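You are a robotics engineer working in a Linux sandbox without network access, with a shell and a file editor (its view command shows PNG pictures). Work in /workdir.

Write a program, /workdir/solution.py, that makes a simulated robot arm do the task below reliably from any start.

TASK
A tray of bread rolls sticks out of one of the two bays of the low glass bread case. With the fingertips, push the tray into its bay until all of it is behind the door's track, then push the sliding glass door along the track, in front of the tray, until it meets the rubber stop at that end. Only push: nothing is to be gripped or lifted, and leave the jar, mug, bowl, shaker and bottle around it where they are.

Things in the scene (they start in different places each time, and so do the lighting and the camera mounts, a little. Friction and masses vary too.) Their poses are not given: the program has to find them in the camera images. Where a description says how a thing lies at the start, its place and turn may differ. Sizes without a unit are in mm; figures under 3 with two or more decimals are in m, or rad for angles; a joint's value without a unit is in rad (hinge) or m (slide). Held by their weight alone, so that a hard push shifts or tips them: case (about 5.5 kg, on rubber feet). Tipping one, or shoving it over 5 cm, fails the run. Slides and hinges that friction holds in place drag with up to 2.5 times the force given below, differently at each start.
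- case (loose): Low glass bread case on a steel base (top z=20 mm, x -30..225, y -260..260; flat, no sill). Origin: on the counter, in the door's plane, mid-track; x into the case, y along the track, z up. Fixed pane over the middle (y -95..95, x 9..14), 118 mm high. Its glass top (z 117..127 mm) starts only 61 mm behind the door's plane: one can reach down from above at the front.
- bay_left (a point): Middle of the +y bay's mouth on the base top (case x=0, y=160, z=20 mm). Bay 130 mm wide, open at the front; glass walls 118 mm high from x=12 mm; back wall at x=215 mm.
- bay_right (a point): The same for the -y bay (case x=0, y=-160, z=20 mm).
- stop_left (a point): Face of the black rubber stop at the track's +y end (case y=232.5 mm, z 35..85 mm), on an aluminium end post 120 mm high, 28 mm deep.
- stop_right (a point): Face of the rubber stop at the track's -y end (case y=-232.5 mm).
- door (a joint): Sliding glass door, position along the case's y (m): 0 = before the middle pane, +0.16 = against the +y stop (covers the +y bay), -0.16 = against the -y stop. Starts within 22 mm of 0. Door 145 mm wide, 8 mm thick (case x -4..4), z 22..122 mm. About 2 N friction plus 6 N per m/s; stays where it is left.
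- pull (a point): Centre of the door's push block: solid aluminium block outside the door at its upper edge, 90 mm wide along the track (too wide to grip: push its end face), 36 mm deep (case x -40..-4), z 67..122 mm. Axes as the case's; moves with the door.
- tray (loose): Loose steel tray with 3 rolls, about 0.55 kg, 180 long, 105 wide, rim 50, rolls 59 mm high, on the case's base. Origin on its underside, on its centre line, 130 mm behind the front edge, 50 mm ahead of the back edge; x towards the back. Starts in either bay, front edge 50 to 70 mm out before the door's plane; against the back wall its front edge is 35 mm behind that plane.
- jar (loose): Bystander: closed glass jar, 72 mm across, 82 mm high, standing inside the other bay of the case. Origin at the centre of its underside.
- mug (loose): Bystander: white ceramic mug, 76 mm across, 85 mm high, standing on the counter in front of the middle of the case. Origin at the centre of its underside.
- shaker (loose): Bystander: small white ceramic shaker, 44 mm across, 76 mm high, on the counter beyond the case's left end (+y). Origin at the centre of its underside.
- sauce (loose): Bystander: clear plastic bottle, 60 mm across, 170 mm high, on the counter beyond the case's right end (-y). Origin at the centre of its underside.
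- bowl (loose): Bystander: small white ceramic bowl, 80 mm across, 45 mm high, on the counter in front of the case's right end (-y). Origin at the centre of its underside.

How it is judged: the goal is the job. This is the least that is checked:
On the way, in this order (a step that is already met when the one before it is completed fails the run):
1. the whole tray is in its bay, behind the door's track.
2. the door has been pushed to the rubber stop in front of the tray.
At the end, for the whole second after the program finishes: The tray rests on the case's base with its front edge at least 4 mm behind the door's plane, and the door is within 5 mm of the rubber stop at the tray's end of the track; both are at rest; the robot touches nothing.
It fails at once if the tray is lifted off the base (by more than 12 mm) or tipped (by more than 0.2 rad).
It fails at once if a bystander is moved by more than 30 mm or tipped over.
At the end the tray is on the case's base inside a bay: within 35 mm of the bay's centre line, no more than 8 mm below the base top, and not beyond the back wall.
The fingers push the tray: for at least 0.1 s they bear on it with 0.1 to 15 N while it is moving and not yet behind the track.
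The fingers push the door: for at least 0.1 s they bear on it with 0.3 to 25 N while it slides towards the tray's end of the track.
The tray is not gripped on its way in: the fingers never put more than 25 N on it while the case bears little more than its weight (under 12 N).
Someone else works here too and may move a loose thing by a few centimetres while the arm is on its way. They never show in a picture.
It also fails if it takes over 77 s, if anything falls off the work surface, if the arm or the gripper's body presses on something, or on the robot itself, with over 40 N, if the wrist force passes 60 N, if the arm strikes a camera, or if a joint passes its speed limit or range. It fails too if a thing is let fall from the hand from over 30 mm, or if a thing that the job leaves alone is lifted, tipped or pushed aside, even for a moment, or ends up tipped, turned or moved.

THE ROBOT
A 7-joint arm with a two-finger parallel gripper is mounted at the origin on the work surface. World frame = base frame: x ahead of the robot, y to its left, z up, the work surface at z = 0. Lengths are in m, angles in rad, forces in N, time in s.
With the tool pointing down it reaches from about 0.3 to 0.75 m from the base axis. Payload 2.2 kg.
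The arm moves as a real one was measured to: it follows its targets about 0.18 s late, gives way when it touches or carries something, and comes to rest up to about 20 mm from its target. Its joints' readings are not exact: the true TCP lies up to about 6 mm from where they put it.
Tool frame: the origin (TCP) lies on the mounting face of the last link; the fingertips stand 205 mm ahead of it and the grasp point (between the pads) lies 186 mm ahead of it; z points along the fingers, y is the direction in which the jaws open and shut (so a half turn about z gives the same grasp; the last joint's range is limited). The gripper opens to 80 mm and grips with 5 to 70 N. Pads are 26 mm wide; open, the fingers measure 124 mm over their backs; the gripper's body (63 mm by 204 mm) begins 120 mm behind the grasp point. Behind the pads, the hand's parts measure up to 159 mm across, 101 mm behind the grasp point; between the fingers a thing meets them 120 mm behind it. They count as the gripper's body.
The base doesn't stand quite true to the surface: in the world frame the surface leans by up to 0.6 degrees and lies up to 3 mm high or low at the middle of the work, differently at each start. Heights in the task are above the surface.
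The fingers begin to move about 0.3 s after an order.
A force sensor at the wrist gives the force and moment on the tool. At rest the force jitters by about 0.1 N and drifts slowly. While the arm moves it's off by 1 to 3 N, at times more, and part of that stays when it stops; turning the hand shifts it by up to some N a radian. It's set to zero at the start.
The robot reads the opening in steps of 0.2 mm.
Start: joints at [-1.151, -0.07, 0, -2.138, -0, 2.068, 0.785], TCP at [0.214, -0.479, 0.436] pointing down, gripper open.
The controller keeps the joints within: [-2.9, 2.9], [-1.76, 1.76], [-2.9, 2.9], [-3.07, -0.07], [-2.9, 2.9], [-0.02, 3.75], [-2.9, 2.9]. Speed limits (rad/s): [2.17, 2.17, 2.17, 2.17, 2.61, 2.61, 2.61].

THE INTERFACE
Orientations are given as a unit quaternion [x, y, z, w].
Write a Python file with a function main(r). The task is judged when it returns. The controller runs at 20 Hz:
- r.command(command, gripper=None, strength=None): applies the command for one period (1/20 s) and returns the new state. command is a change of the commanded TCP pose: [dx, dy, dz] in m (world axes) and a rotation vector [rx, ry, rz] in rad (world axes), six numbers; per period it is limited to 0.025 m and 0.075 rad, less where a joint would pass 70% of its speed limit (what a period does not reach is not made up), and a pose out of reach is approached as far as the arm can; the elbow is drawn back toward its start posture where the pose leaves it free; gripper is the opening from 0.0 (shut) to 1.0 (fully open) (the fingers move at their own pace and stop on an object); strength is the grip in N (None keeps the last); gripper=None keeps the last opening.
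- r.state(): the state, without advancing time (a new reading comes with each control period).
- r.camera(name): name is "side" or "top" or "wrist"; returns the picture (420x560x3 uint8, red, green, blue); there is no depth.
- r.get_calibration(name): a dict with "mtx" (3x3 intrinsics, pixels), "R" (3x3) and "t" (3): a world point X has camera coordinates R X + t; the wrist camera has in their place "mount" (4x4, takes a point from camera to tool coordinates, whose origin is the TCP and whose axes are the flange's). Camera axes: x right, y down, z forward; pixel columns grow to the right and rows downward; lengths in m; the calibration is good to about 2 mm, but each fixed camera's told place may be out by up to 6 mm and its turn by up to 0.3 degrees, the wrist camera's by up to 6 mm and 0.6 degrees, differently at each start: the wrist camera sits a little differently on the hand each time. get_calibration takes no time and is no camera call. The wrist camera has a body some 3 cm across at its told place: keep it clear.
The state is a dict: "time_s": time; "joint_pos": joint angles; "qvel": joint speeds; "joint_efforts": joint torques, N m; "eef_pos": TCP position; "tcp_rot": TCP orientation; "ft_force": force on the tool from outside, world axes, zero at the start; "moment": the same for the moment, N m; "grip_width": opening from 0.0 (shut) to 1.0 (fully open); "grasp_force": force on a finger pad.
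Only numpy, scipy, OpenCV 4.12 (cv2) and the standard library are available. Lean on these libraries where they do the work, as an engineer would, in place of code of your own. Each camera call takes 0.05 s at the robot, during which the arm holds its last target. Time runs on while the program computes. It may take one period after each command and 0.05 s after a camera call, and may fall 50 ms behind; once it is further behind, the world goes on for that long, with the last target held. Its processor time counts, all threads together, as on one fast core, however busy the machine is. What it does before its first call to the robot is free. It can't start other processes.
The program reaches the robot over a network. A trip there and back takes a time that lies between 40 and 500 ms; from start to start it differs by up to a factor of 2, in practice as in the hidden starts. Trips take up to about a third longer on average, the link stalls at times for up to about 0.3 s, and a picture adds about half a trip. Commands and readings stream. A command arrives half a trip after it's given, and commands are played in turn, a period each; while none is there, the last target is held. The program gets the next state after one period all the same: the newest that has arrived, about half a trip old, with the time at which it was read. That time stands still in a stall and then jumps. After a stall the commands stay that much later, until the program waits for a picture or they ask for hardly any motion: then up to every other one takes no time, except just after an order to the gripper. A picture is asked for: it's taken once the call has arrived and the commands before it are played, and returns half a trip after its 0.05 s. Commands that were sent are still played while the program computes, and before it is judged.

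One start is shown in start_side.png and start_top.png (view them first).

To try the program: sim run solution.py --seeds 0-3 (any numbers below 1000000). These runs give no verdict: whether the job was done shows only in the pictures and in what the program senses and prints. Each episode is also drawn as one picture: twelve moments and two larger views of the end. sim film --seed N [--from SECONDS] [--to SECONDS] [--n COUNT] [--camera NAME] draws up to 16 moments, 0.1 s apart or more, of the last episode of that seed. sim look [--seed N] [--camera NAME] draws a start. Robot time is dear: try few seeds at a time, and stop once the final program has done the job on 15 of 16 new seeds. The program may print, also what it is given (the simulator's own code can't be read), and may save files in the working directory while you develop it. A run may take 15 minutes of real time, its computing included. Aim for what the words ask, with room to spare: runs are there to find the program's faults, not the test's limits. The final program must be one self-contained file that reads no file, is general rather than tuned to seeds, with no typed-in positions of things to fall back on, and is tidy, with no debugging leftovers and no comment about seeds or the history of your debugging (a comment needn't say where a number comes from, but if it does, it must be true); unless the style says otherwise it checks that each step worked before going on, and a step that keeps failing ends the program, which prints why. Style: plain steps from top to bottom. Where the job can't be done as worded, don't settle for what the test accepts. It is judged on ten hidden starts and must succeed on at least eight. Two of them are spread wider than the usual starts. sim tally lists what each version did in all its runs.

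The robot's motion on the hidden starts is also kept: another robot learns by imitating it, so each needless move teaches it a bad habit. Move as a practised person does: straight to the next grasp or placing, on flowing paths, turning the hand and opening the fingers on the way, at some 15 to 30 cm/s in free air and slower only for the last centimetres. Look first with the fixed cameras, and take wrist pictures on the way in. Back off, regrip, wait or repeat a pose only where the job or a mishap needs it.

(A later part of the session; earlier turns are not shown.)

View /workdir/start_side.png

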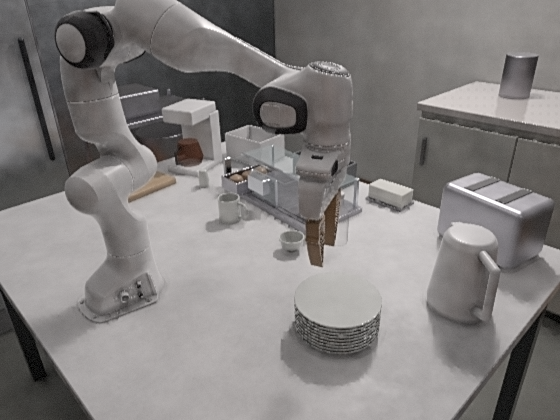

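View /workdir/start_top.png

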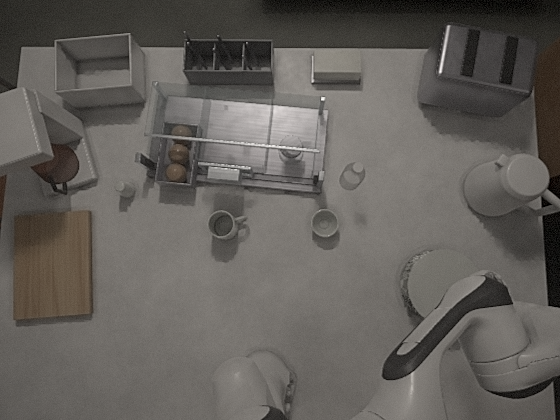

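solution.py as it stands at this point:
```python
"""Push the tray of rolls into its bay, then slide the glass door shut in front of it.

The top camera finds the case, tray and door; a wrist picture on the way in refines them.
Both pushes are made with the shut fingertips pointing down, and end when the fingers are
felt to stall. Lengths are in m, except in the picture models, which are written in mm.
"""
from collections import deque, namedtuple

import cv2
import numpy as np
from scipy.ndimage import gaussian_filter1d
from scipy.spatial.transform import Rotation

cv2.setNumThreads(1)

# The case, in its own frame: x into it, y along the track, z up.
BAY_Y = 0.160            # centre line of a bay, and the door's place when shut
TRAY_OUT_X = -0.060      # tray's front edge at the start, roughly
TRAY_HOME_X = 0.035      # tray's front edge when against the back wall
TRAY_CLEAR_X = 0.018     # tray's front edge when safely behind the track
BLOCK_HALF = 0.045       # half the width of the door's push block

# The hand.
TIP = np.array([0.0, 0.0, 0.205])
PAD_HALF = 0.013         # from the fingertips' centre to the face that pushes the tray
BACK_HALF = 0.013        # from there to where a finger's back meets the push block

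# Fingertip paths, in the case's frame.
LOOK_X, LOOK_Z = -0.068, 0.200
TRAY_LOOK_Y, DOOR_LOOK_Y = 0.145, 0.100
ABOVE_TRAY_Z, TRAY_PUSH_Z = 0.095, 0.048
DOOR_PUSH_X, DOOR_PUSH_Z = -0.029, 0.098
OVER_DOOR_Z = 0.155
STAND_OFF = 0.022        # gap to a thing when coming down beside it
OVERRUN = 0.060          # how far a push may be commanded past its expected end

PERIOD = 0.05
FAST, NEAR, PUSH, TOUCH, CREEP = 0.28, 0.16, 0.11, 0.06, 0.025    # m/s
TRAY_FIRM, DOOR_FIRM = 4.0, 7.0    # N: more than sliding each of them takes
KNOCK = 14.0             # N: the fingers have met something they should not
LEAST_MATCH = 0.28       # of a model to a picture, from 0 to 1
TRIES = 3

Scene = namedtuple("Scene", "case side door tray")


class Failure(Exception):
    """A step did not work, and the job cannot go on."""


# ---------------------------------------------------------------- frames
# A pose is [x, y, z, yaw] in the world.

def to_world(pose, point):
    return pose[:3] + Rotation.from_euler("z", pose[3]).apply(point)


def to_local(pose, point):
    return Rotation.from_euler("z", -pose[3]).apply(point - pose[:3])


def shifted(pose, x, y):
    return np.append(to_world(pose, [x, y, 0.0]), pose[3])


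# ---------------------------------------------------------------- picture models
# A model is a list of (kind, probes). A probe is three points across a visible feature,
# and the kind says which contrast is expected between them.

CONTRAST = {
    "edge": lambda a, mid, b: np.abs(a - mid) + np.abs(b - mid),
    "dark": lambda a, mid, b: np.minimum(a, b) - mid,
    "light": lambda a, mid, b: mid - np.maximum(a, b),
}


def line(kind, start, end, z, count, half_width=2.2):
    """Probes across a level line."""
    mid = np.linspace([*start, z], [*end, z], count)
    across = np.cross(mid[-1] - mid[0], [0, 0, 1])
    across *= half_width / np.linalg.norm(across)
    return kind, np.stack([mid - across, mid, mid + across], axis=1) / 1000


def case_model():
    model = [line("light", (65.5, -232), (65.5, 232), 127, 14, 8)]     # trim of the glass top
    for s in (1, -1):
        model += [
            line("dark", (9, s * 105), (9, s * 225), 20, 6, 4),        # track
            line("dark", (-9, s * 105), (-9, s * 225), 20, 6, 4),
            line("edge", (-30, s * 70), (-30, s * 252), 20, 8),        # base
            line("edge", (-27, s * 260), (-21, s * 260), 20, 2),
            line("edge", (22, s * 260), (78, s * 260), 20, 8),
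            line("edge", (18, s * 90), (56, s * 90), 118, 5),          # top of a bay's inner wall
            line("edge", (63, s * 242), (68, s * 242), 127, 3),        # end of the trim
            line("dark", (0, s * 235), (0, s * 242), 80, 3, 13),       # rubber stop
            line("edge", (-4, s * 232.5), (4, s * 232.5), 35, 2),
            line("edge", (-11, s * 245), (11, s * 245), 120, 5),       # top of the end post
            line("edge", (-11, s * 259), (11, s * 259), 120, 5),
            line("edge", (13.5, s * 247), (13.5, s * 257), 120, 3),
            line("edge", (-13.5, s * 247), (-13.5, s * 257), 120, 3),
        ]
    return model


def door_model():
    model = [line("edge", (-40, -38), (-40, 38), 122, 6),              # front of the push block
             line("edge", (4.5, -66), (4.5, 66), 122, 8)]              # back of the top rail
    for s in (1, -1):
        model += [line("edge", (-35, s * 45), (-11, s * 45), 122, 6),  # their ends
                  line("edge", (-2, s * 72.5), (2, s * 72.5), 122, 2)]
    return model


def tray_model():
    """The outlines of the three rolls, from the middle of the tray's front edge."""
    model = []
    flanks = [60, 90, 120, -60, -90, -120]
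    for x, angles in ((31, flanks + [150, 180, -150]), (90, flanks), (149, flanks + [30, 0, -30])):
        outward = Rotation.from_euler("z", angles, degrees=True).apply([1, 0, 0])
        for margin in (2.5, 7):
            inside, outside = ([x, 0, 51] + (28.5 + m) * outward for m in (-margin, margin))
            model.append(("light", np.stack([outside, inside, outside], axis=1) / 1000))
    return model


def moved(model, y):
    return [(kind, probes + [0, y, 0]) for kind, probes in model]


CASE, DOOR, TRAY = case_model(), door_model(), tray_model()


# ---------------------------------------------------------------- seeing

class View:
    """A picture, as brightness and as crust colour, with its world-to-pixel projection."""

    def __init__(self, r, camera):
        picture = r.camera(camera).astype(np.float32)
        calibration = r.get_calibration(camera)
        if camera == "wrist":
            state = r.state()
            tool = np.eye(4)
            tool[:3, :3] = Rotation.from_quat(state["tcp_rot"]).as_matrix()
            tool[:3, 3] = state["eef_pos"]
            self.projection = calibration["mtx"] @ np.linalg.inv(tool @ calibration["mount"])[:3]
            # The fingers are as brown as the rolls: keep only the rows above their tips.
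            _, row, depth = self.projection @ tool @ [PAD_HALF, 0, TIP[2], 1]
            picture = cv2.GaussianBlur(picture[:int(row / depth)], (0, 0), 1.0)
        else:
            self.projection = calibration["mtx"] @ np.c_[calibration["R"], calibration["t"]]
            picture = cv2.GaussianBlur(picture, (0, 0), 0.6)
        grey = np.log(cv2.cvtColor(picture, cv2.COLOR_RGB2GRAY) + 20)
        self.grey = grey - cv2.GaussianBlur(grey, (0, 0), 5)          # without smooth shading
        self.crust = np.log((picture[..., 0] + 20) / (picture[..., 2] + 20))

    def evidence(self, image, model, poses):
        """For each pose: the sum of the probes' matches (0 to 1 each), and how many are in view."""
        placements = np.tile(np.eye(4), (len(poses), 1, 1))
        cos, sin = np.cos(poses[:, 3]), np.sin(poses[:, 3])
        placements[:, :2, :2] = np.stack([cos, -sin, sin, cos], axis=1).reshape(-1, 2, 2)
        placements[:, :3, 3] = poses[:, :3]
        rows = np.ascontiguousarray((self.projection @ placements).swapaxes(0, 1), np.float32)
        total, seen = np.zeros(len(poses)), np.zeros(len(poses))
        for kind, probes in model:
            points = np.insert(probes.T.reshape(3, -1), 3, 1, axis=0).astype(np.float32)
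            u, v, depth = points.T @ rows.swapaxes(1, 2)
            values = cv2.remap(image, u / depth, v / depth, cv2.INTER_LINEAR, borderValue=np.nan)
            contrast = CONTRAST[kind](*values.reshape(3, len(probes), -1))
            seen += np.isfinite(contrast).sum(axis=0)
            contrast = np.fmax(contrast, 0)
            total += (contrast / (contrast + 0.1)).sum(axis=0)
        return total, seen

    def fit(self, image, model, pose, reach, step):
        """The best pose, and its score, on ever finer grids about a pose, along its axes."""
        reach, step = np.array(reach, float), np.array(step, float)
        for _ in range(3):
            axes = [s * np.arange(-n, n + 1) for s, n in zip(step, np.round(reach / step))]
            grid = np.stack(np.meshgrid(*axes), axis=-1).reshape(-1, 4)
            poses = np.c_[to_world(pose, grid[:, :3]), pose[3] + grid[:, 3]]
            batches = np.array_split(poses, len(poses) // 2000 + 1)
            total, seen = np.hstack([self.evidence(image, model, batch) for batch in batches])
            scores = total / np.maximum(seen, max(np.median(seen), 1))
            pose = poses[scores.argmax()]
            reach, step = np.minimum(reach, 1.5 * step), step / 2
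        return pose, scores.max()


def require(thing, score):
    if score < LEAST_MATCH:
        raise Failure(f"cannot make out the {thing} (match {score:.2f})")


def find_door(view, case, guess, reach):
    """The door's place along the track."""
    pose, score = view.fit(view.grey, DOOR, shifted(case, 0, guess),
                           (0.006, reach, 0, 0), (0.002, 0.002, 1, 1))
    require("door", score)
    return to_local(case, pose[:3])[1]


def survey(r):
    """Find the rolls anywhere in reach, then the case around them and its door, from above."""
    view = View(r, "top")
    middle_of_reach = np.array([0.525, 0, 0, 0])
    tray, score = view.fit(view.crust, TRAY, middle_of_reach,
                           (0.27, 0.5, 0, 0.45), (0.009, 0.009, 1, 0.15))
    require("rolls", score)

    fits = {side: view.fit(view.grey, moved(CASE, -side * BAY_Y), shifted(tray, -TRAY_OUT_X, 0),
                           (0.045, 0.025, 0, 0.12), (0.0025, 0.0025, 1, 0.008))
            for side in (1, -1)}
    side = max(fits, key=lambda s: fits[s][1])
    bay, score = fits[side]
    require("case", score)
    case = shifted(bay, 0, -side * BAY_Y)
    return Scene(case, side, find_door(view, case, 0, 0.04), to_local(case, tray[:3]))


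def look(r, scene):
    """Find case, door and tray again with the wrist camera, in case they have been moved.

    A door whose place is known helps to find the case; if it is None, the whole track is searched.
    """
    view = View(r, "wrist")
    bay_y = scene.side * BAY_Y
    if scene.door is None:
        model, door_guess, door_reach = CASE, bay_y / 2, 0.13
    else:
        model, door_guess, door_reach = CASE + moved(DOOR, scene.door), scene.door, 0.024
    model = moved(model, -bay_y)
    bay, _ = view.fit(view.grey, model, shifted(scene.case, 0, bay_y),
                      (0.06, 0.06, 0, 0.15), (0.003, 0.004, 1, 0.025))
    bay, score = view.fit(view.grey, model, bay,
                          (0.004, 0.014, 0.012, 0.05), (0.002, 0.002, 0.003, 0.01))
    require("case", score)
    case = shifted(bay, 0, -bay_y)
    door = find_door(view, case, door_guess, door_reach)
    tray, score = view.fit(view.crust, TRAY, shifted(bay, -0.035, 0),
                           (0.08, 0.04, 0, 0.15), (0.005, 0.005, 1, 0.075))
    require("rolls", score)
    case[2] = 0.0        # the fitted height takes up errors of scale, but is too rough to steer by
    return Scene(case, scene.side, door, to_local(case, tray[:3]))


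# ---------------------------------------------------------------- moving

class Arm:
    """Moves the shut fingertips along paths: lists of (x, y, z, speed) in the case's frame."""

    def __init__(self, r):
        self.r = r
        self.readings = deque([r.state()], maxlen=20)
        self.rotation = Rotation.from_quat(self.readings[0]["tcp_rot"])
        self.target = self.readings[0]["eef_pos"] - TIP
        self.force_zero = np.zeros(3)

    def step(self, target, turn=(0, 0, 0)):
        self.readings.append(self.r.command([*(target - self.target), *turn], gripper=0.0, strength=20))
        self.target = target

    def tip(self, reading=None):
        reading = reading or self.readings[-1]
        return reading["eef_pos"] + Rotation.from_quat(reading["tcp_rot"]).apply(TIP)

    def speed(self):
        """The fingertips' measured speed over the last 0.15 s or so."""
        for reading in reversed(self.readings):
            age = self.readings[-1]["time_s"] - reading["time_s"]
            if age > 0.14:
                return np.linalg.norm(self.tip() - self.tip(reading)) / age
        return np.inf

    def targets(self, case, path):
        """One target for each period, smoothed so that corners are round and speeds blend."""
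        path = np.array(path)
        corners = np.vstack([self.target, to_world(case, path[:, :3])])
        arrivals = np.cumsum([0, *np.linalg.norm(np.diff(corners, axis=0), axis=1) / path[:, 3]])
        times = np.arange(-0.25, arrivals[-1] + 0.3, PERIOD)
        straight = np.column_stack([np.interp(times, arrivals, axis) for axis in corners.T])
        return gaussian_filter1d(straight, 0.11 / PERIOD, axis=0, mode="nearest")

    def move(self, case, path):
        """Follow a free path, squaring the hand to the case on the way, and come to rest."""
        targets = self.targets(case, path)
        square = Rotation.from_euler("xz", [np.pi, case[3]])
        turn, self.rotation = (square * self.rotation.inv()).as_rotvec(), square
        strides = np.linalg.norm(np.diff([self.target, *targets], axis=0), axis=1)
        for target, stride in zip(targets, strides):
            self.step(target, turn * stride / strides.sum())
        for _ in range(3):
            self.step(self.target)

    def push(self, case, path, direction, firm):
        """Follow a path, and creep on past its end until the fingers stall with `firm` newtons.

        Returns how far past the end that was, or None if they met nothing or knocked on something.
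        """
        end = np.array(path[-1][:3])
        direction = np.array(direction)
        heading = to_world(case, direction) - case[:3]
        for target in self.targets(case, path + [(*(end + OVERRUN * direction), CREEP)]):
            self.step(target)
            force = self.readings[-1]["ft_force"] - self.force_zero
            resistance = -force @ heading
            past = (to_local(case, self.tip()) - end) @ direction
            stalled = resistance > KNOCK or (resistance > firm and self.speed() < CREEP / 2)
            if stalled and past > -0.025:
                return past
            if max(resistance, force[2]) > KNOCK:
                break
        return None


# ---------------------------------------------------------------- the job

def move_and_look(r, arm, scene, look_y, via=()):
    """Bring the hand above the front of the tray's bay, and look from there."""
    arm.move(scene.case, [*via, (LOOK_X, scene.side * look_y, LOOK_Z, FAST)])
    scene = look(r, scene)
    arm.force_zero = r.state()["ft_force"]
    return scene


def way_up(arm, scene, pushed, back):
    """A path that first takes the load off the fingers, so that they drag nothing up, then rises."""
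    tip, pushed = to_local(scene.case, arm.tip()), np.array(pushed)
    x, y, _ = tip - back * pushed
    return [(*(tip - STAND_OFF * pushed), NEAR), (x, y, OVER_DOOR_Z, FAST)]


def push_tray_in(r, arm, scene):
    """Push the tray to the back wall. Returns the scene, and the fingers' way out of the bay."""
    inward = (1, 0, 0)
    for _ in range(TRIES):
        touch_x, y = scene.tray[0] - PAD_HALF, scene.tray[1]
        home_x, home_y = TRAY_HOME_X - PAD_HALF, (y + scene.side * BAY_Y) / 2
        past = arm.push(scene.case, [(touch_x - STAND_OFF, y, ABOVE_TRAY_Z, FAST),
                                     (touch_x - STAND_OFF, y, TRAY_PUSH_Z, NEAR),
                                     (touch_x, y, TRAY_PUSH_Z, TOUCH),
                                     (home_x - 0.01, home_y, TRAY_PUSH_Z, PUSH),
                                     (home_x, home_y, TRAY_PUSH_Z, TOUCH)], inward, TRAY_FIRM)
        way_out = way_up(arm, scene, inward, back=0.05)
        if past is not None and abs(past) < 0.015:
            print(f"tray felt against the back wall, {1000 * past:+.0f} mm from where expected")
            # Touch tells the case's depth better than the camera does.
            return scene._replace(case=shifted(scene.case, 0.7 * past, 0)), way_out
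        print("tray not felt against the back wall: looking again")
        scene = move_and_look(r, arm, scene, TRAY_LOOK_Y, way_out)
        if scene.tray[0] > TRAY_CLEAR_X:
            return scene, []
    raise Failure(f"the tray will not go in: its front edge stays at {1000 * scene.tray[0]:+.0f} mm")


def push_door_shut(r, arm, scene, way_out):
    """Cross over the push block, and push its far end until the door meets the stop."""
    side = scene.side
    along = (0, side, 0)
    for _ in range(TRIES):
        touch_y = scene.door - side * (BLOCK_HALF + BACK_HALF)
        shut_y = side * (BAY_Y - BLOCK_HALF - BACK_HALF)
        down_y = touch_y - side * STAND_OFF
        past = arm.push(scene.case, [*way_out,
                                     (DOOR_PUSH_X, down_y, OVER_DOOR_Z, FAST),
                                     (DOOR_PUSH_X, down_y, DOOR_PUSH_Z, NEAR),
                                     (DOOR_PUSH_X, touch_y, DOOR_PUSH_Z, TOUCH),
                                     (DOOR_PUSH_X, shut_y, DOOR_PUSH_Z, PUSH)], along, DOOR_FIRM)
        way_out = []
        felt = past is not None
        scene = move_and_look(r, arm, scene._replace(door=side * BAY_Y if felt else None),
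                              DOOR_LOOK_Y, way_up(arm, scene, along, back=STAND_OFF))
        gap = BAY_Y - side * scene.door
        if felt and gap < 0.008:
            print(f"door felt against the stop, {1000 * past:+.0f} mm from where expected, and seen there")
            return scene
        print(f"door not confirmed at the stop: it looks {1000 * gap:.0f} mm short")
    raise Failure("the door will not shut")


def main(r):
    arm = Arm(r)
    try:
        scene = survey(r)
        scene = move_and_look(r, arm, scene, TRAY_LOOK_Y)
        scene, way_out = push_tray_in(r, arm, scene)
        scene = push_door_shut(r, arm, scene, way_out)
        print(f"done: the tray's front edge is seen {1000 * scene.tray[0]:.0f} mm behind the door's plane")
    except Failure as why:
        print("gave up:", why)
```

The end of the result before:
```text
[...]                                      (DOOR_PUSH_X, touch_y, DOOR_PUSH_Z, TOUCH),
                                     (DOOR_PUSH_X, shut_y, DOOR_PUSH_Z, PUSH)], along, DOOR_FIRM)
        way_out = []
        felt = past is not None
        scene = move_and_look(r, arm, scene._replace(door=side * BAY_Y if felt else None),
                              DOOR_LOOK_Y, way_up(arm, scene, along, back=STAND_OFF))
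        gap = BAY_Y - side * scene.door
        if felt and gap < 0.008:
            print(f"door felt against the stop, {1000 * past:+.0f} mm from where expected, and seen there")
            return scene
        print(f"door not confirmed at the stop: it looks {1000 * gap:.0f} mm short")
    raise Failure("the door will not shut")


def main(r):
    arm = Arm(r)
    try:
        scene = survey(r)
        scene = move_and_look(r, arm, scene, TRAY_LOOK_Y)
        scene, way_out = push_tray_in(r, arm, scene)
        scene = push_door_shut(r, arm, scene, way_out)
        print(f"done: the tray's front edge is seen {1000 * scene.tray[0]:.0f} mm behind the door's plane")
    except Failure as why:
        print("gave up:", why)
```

```bash
cd /workdir; python3 - <<'E'
s=open('solution.py').read()
s=s.replace("TRAY_CLEAR_X = 0.018     # tray's front edge when safely behind the track","TRAY_CLEAR_X = 0.026     # tray's front edge when well behind the track, even if askew")
s=s.replace("abs(past) < 0.015","abs(past) < 0.012")
s=s.replace('''"""The best pose, and its score, on ever finer grids about a pose, along its axes."""''','''"""The model's best pose, and its score, on ever finer grids about a pose.

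        `reach` and `step` are those of the first grid, in x, y, z and yaw of that pose.
        """''')
s=s.replace('Scene = namedtuple(','# The case\'s pose, the tray\'s bay (+1 or -1), and the door\'s and tray\'s places in the case\'s frame.\nScene = namedtuple(')
open('solution.py','w').write(s)
E
sim run solution.py --seeds 1000-1007
```

```text
seed 1000: ran (15.77 s, 0.33 s of it while the program computed)
  peaks (forces smoothed over 0.04 s; joint_speed as a share of its limit): {'wrist_N': 13.47, 'joint_speed': 0.31}
  printed:
    tray felt against the back wall, -3 mm from where expected
    door felt against the stop, -10 mm from where expected, and seen there
    done: the tray's front edge is seen 35 mm behind the door's plane
seed 1001: ran (16.32 s, 0.34 s of it while the program computed)
  peaks (forces smoothed over 0.04 s; joint_speed as a share of its limit): {'wrist_N': 14.55, 'joint_speed': 0.3}
  printed:
    tray felt against the back wall, +4 mm from where expected
    door felt against the stop, -10 mm from where expected, and seen there
    done: the tray's front edge is seen 30 mm behind the door's plane
seed 1002: ran (17.25 s, 0.33 s of it while the program computed)
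  peaks (forces smoothed over 0.04 s; joint_speed as a share of its limit): {'wrist_N': 14.44, 'joint_speed': 0.3}
  printed:
    tray felt against the back wall, -1 mm from where expected
    door felt against the stop, +2 mm from where expected, and seen there
    done: the tray's front edge is seen 34 mm behind the door's plane
seed 1003: ran (15.51 s, 0.33 s of it while the program computed)
  peaks (forces smoothed over 0.04 s; joint_speed as a share of its limit): {'wrist_N': 14.79, 'joint_speed': 0.32}
  printed:
    tray felt against the back wall, +5 mm from where expected
    door felt against the stop, -5 mm from where expected, and seen there
    done: the tray's front edge is seen 35 mm behind the door's plane
seed 1004: ran (16.66 s, 0.37 s of it while the program computed)
  peaks (forces smoothed over 0.04 s; joint_speed as a share of its limit): {'wrist_N': 14.64, 'joint_speed': 0.35}
  printed:
    tray felt against the back wall, +4 mm from where expected
    door felt against the stop, -3 mm from where expected, and seen there
    done: the tray's front edge is seen 36 mm behind the door's plane
seed 1005: ran (16.44 s, 0.38 s of it while the program computed)
  peaks (forces smoothed over 0.04 s; joint_speed as a share of its limit): {'wrist_N': 11.73, 'joint_speed': 0.3}
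  printed:
    tray felt against the back wall, -9 mm from where expected
    door felt against the stop, +4 mm from where expected, and seen there
    done: the tray's front edge is seen 34 mm behind the door's plane
seed 1006: ran (15.15 s, 0.37 s of it while the program computed)
  peaks (forces smoothed over 0.04 s; joint_speed as a share of its limit): {'wrist_N': 14.04, 'joint_speed': 0.32}
  printed:
    tray felt against the back wall, -3 mm from where expected
    door felt against the stop, -4 mm from where expected, and seen there
    done: the tray's front edge is seen 34 mm behind the door's plane
seed 1007: ran (16.2 s, 0.35 s of it while the program computed)
  peaks (forces smoothed over 0.04 s; joint_speed as a share of its limit): {'wrist_N': 12.98, 'joint_speed': 0.31}
  printed:
    tray felt against the back wall, -7 mm from where expected
    door felt against the stop, -2 mm from where expected, and seen there
    done: the tray's front edge is seen 38 mm behind the door's plane
seed 1000 drawn, picture: /workdir/pics/film_24_1000.png
seed 1001 drawn, picture: /workdir/pics/film_24_1001.png
seed 1002 drawn, picture: /workdir/pics/film_24_1002.png
seed 1003 drawn, picture: /workdir/pics/film_24_1003.png
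seed 1004 drawn, picture: /workdir/pics/film_24_1004.png
seed 1005 drawn, picture: /workdir/pics/film_24_1005.png
seed 1006 drawn, picture: /workdir/pics/film_24_1006.png
seed 1007 drawn, picture: /workdir/pics/film_24_1007.png
8 run
```

```bash
cd /workdir; cat > ends.py <<'E'
import cv2,numpy as np,glob,sys
ims=[]
for s in range(int(sys.argv[1]),int(sys.argv[1])+8):
    f=cv2.imread(glob.glob(f'pics/film_*_{s}.png')[0])
    side=np.vstack([cv2.resize(f[y+55:y+155,x+85:x+225],(315,225),interpolation=cv2.INTER_CUBIC) for x,y in((0,0),(900,450))])
    ims.append(cv2.resize(np.hstack([side,f[675:1125]]),None,fx=.66,fy=.66,interpolation=cv2.INTER_AREA))
cv2.imwrite('v.png',np.vstack([np.hstack(ims[i:i+2]) for i in range(0,8,2)]))
E
python3 ends.py 1000
```

View /workdir/v.png

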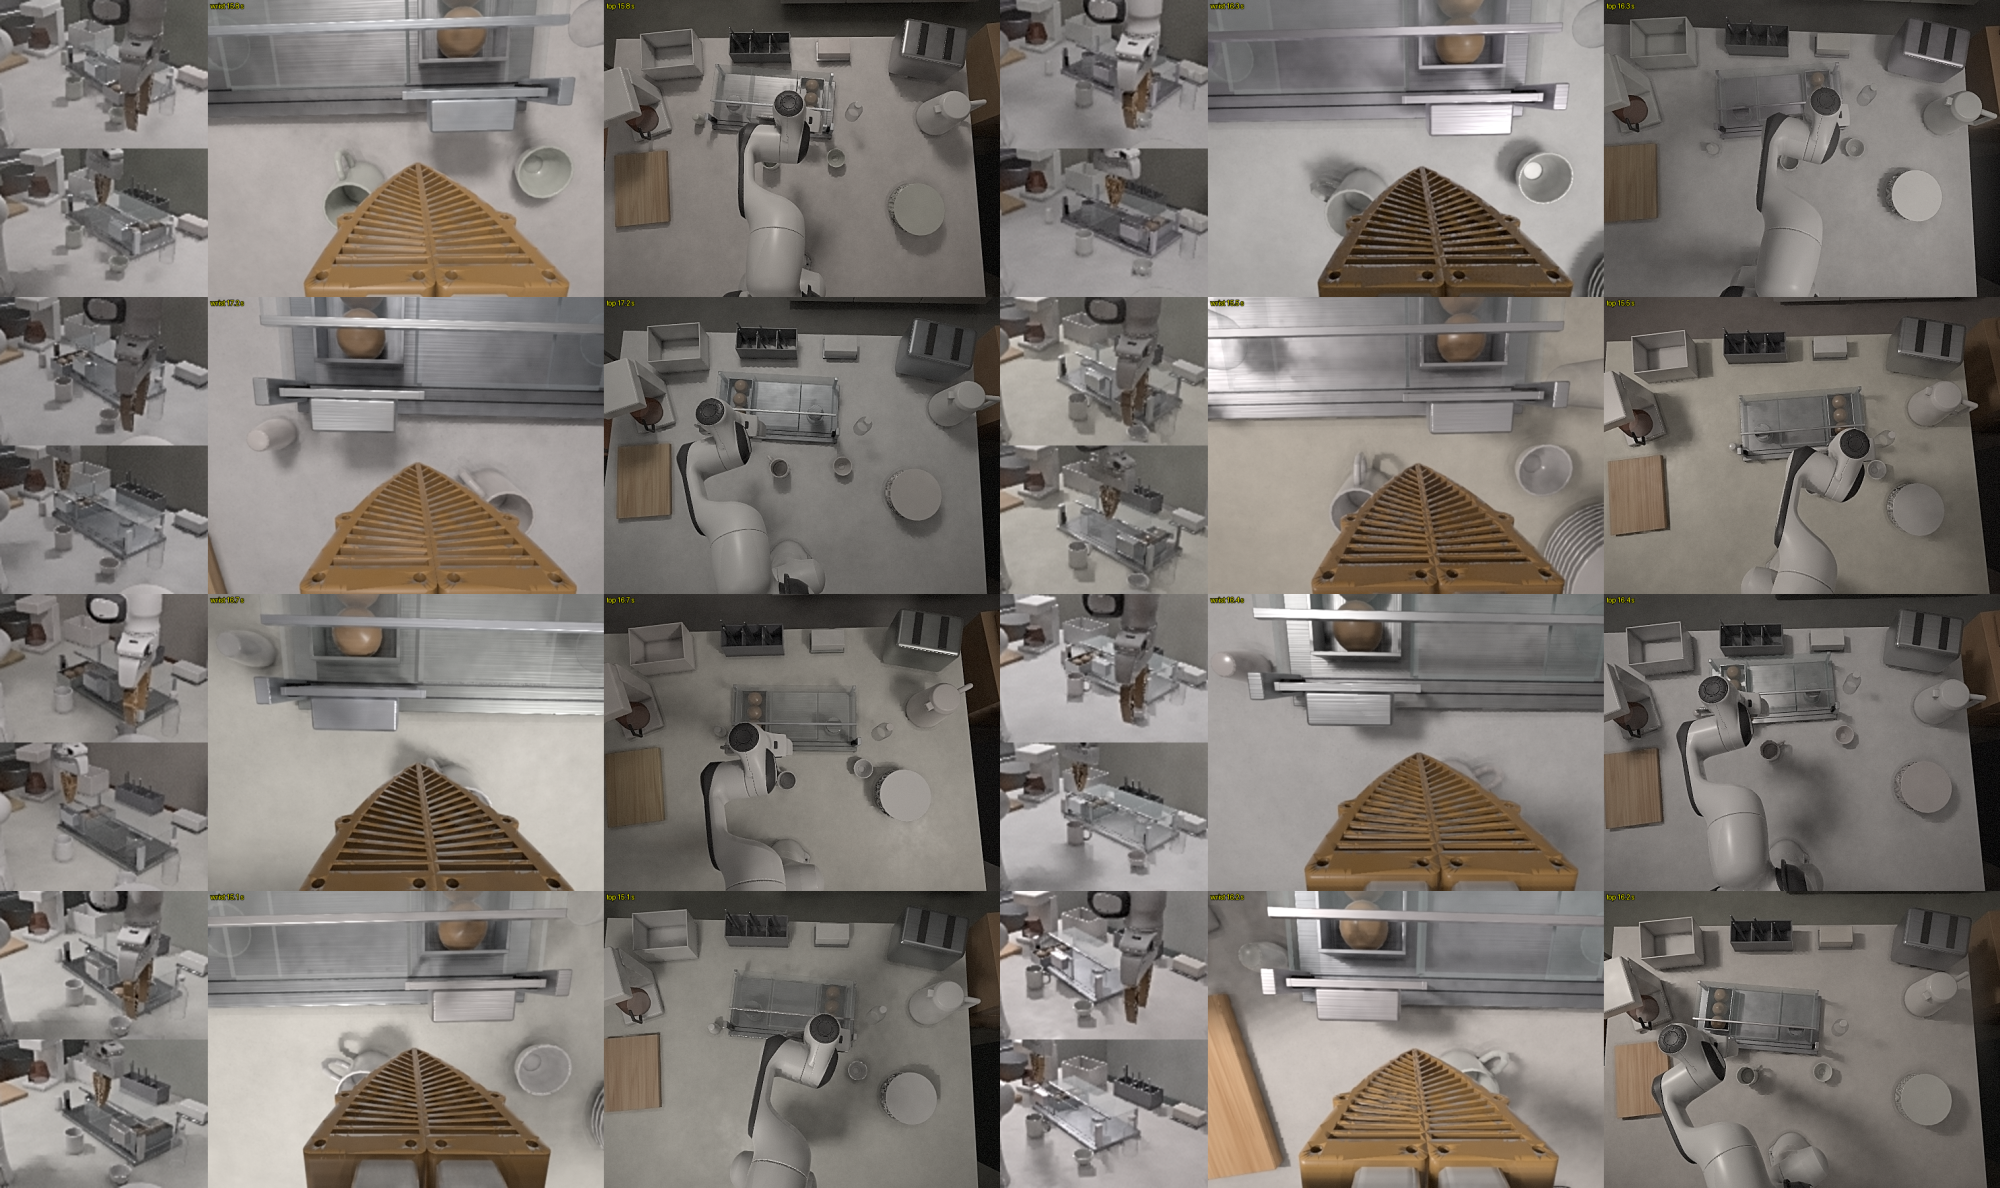

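```bash
cd /workdir; sim run solution.py --seeds 1008-1015 | grep -v drawn; python3 ends.py 1008; sim tally
```

View /workdir/v.png

```text
seed 1008: ran (15.94 s, 0.38 s of it while the program computed)
  peaks (forces smoothed over 0.04 s; joint_speed as a share of its limit): {'wrist_N': 12.92, 'joint_speed': 0.31}
  printed:
    tray felt against the back wall, -3 mm from where expected
    door felt against the stop, -5 mm from where expected, and seen there
    done: the tray's front edge is seen 35 mm behind the door's plane
seed 1009: ran (17.79 s, 0.37 s of it while the program computed)
  peaks (forces smoothed over 0.04 s; joint_speed as a share of its limit): {'wrist_N': 13.92, 'joint_speed': 0.3}
  printed:
    tray felt against the back wall, +1 mm from where expected
    door felt against the stop, -2 mm from where expected, and seen there
    done: the tray's front edge is seen 36 mm behind the door's plane
seed 1010: ran (15.23 s, 0.38 s of it while the program computed)
  peaks (forces smoothed over 0.04 s; joint_speed as a share of its limit): {'wrist_N': 11.82, 'joint_speed': 0.32}
  printed:
    tray felt against the back wall, -3 mm from where expected
    door felt against the stop, -1 mm from where expected, and seen there
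    done: the tray's front edge is seen 35 mm behind the door's plane
seed 1011: ran (17.07 s, 0.37 s of it while the program computed)
  peaks (forces smoothed over 0.04 s; joint_speed as a share of its limit): {'wrist_N': 14.1, 'joint_speed': 0.3}
  printed:
    tray felt against the back wall, -3 mm from where expected
    door felt against the stop, -1 mm from where expected, and seen there
    done: the tray's front edge is seen 34 mm behind the door's plane
seed 1012: ran (16.57 s, 0.34 s of it while the program computed)
  peaks (forces smoothed over 0.04 s; joint_speed as a share of its limit): {'wrist_N': 14.04, 'joint_speed': 0.32}
  printed:
    tray felt against the back wall, -2 mm from where expected
    door felt against the stop, -6 mm from where expected, and seen there
    done: the tray's front edge is seen 34 mm behind the door's plane
seed 1013: ran (15.31 s, 0.32 s of it while the program computed)
  peaks (forces smoothed over 0.04 s; joint_speed as a share of its limit): {'wrist_N': 12.8, 'joint_speed': 0.28}
  printed:
    tray felt against the back wall, +1 mm from where expected
    door felt against the stop, -6 mm from where expected, and seen there
    done: the tray's front edge is seen 35 mm behind the door's plane
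seed 1014: ran (16.65 s, 0.34 s of it while the program computed)
  peaks (forces smoothed over 0.04 s; joint_speed as a share of its limit): {'wrist_N': 12.16, 'joint_speed': 0.3}
  printed:
    tray felt against the back wall, -0 mm from where expected
    door felt against the stop, +1 mm from where expected, and seen there
    done: the tray's front edge is seen 41 mm behind the door's plane
seed 1015: ran (16.15 s, 0.37 s of it while the program computed)
  peaks (forces smoothed over 0.04 s; joint_speed as a share of its limit): {'wrist_N': 15.45, 'joint_speed': 0.34}
  printed:
    tray felt against the back wall, +2 mm from where expected
    door felt against the stop, -11 mm from where expected, and seen there
    done: the tray's front edge is seen 35 mm behind the door's plane
8 run
version 1, grab.py: 2 runs, on seeds 0-1; peak wrist force 0 N, highest fall 0 mm, largest shift of a thing to be left alone 0 mm
version 2, exp1.py: 1 runs, on seeds 0; peak wrist force 19 N, highest fall 0 mm, largest shift of a thing to be left alone 0 mm
version 3, dev.py: 4 runs, on seeds 5-8; peak wrist force 15 N, highest fall 0 mm, largest shift of a thing to be left alone 0 mm
version 4, dev.py: 6 runs, on seeds 21-26; peak wrist force 16 N, highest fall 0 mm, largest shift of a thing to be left alone 0 mm
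version 5, dev_inj.py: 1 runs, on seeds 35; peak wrist force 11 N, highest fall 0 mm, largest shift of a thing to be left alone 0 mm
version 6, dev_inj.py: 1 runs, on seeds 36; peak wrist force 19 N, highest fall 0 mm, largest shift of a thing to be left alone 0 mm
version 7, dev_inj.py: 1 runs, on seeds 20; peak wrist force 14 N, highest fall 0 mm, largest shift of a thing to be left alone 0 mm
version 8, solution.py as it stands: 16 runs, on seeds 1000-1015; peak wrist force 15 N, highest fall 0 mm, largest shift of a thing to be left alone 0 mm
```

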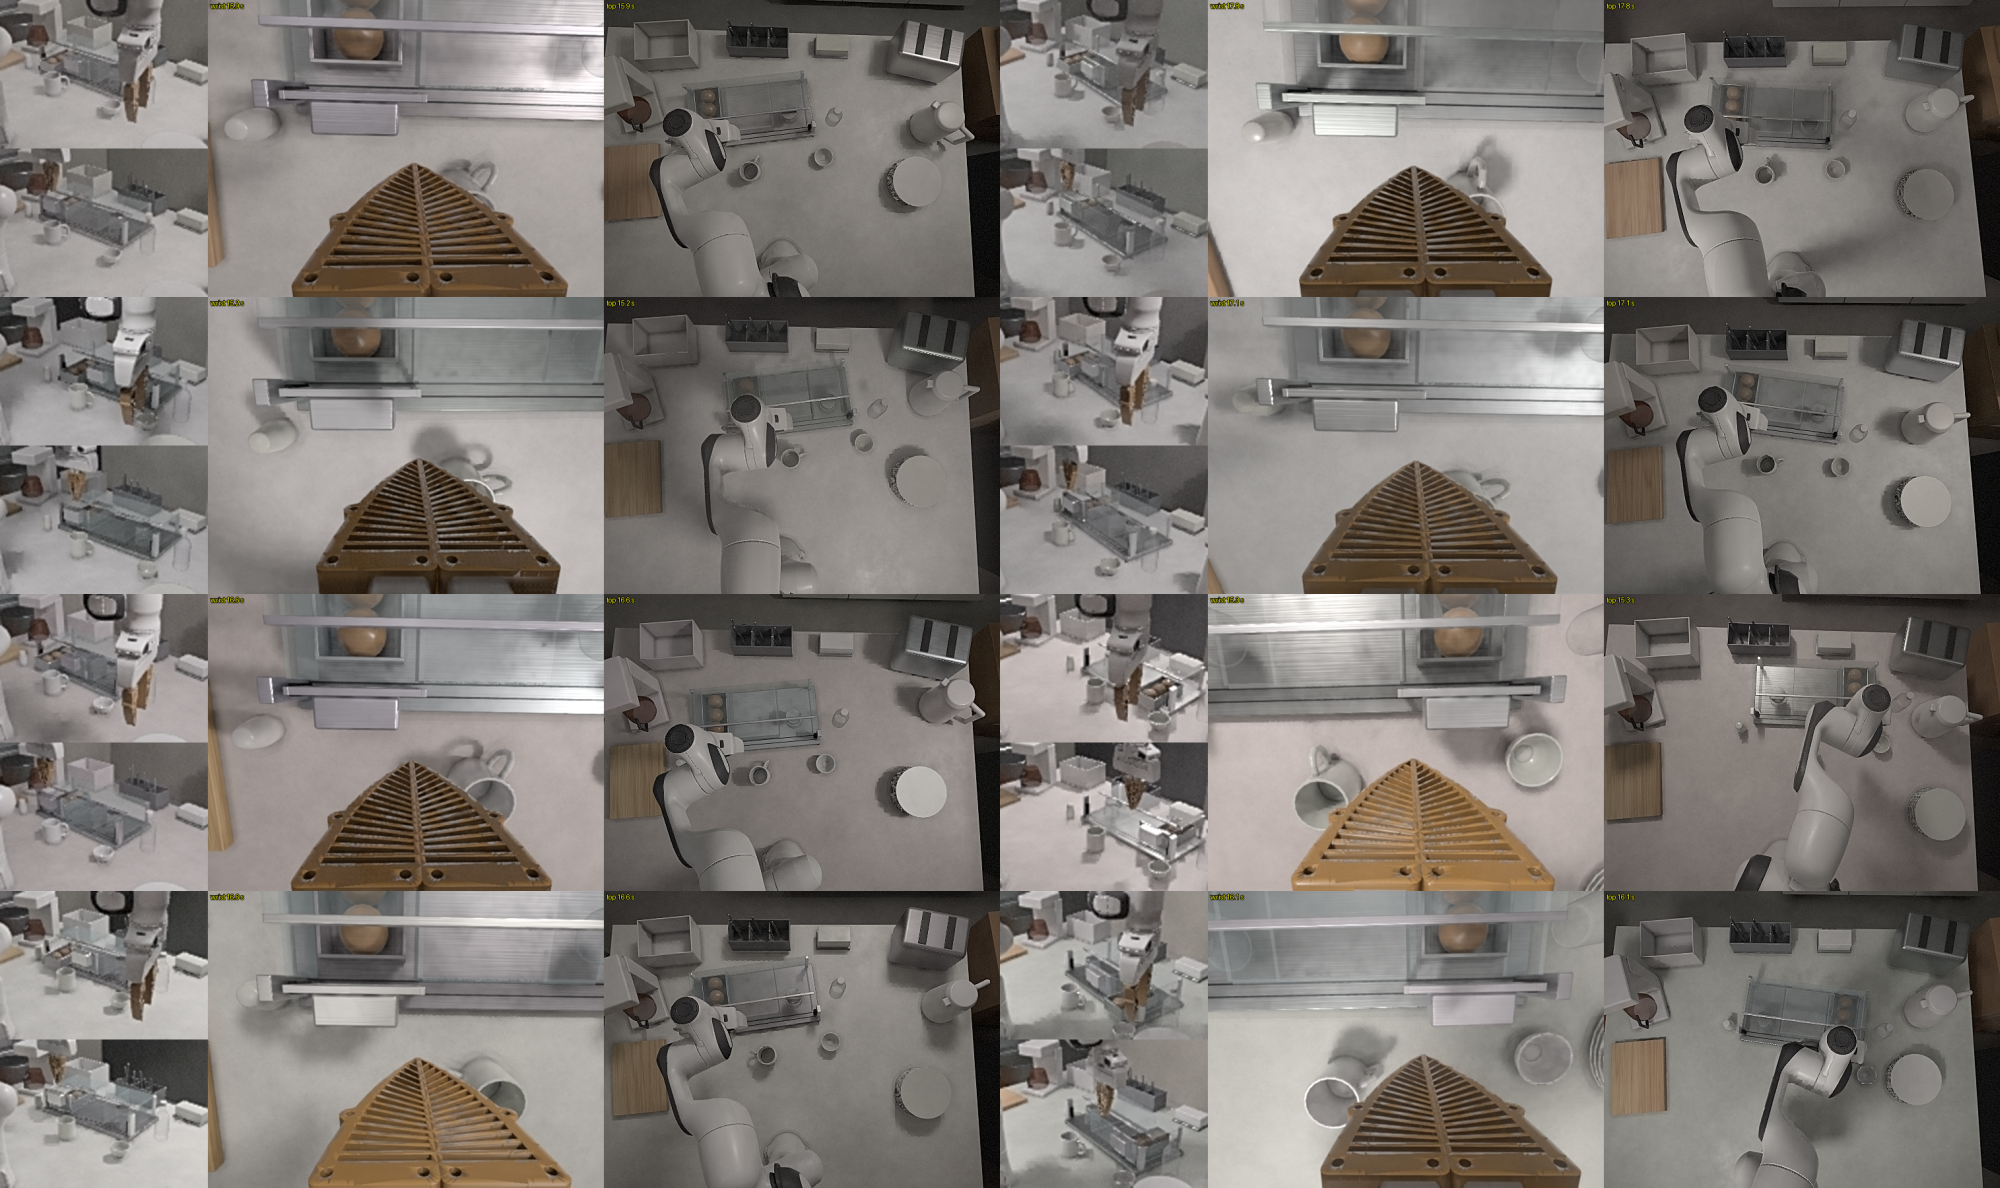

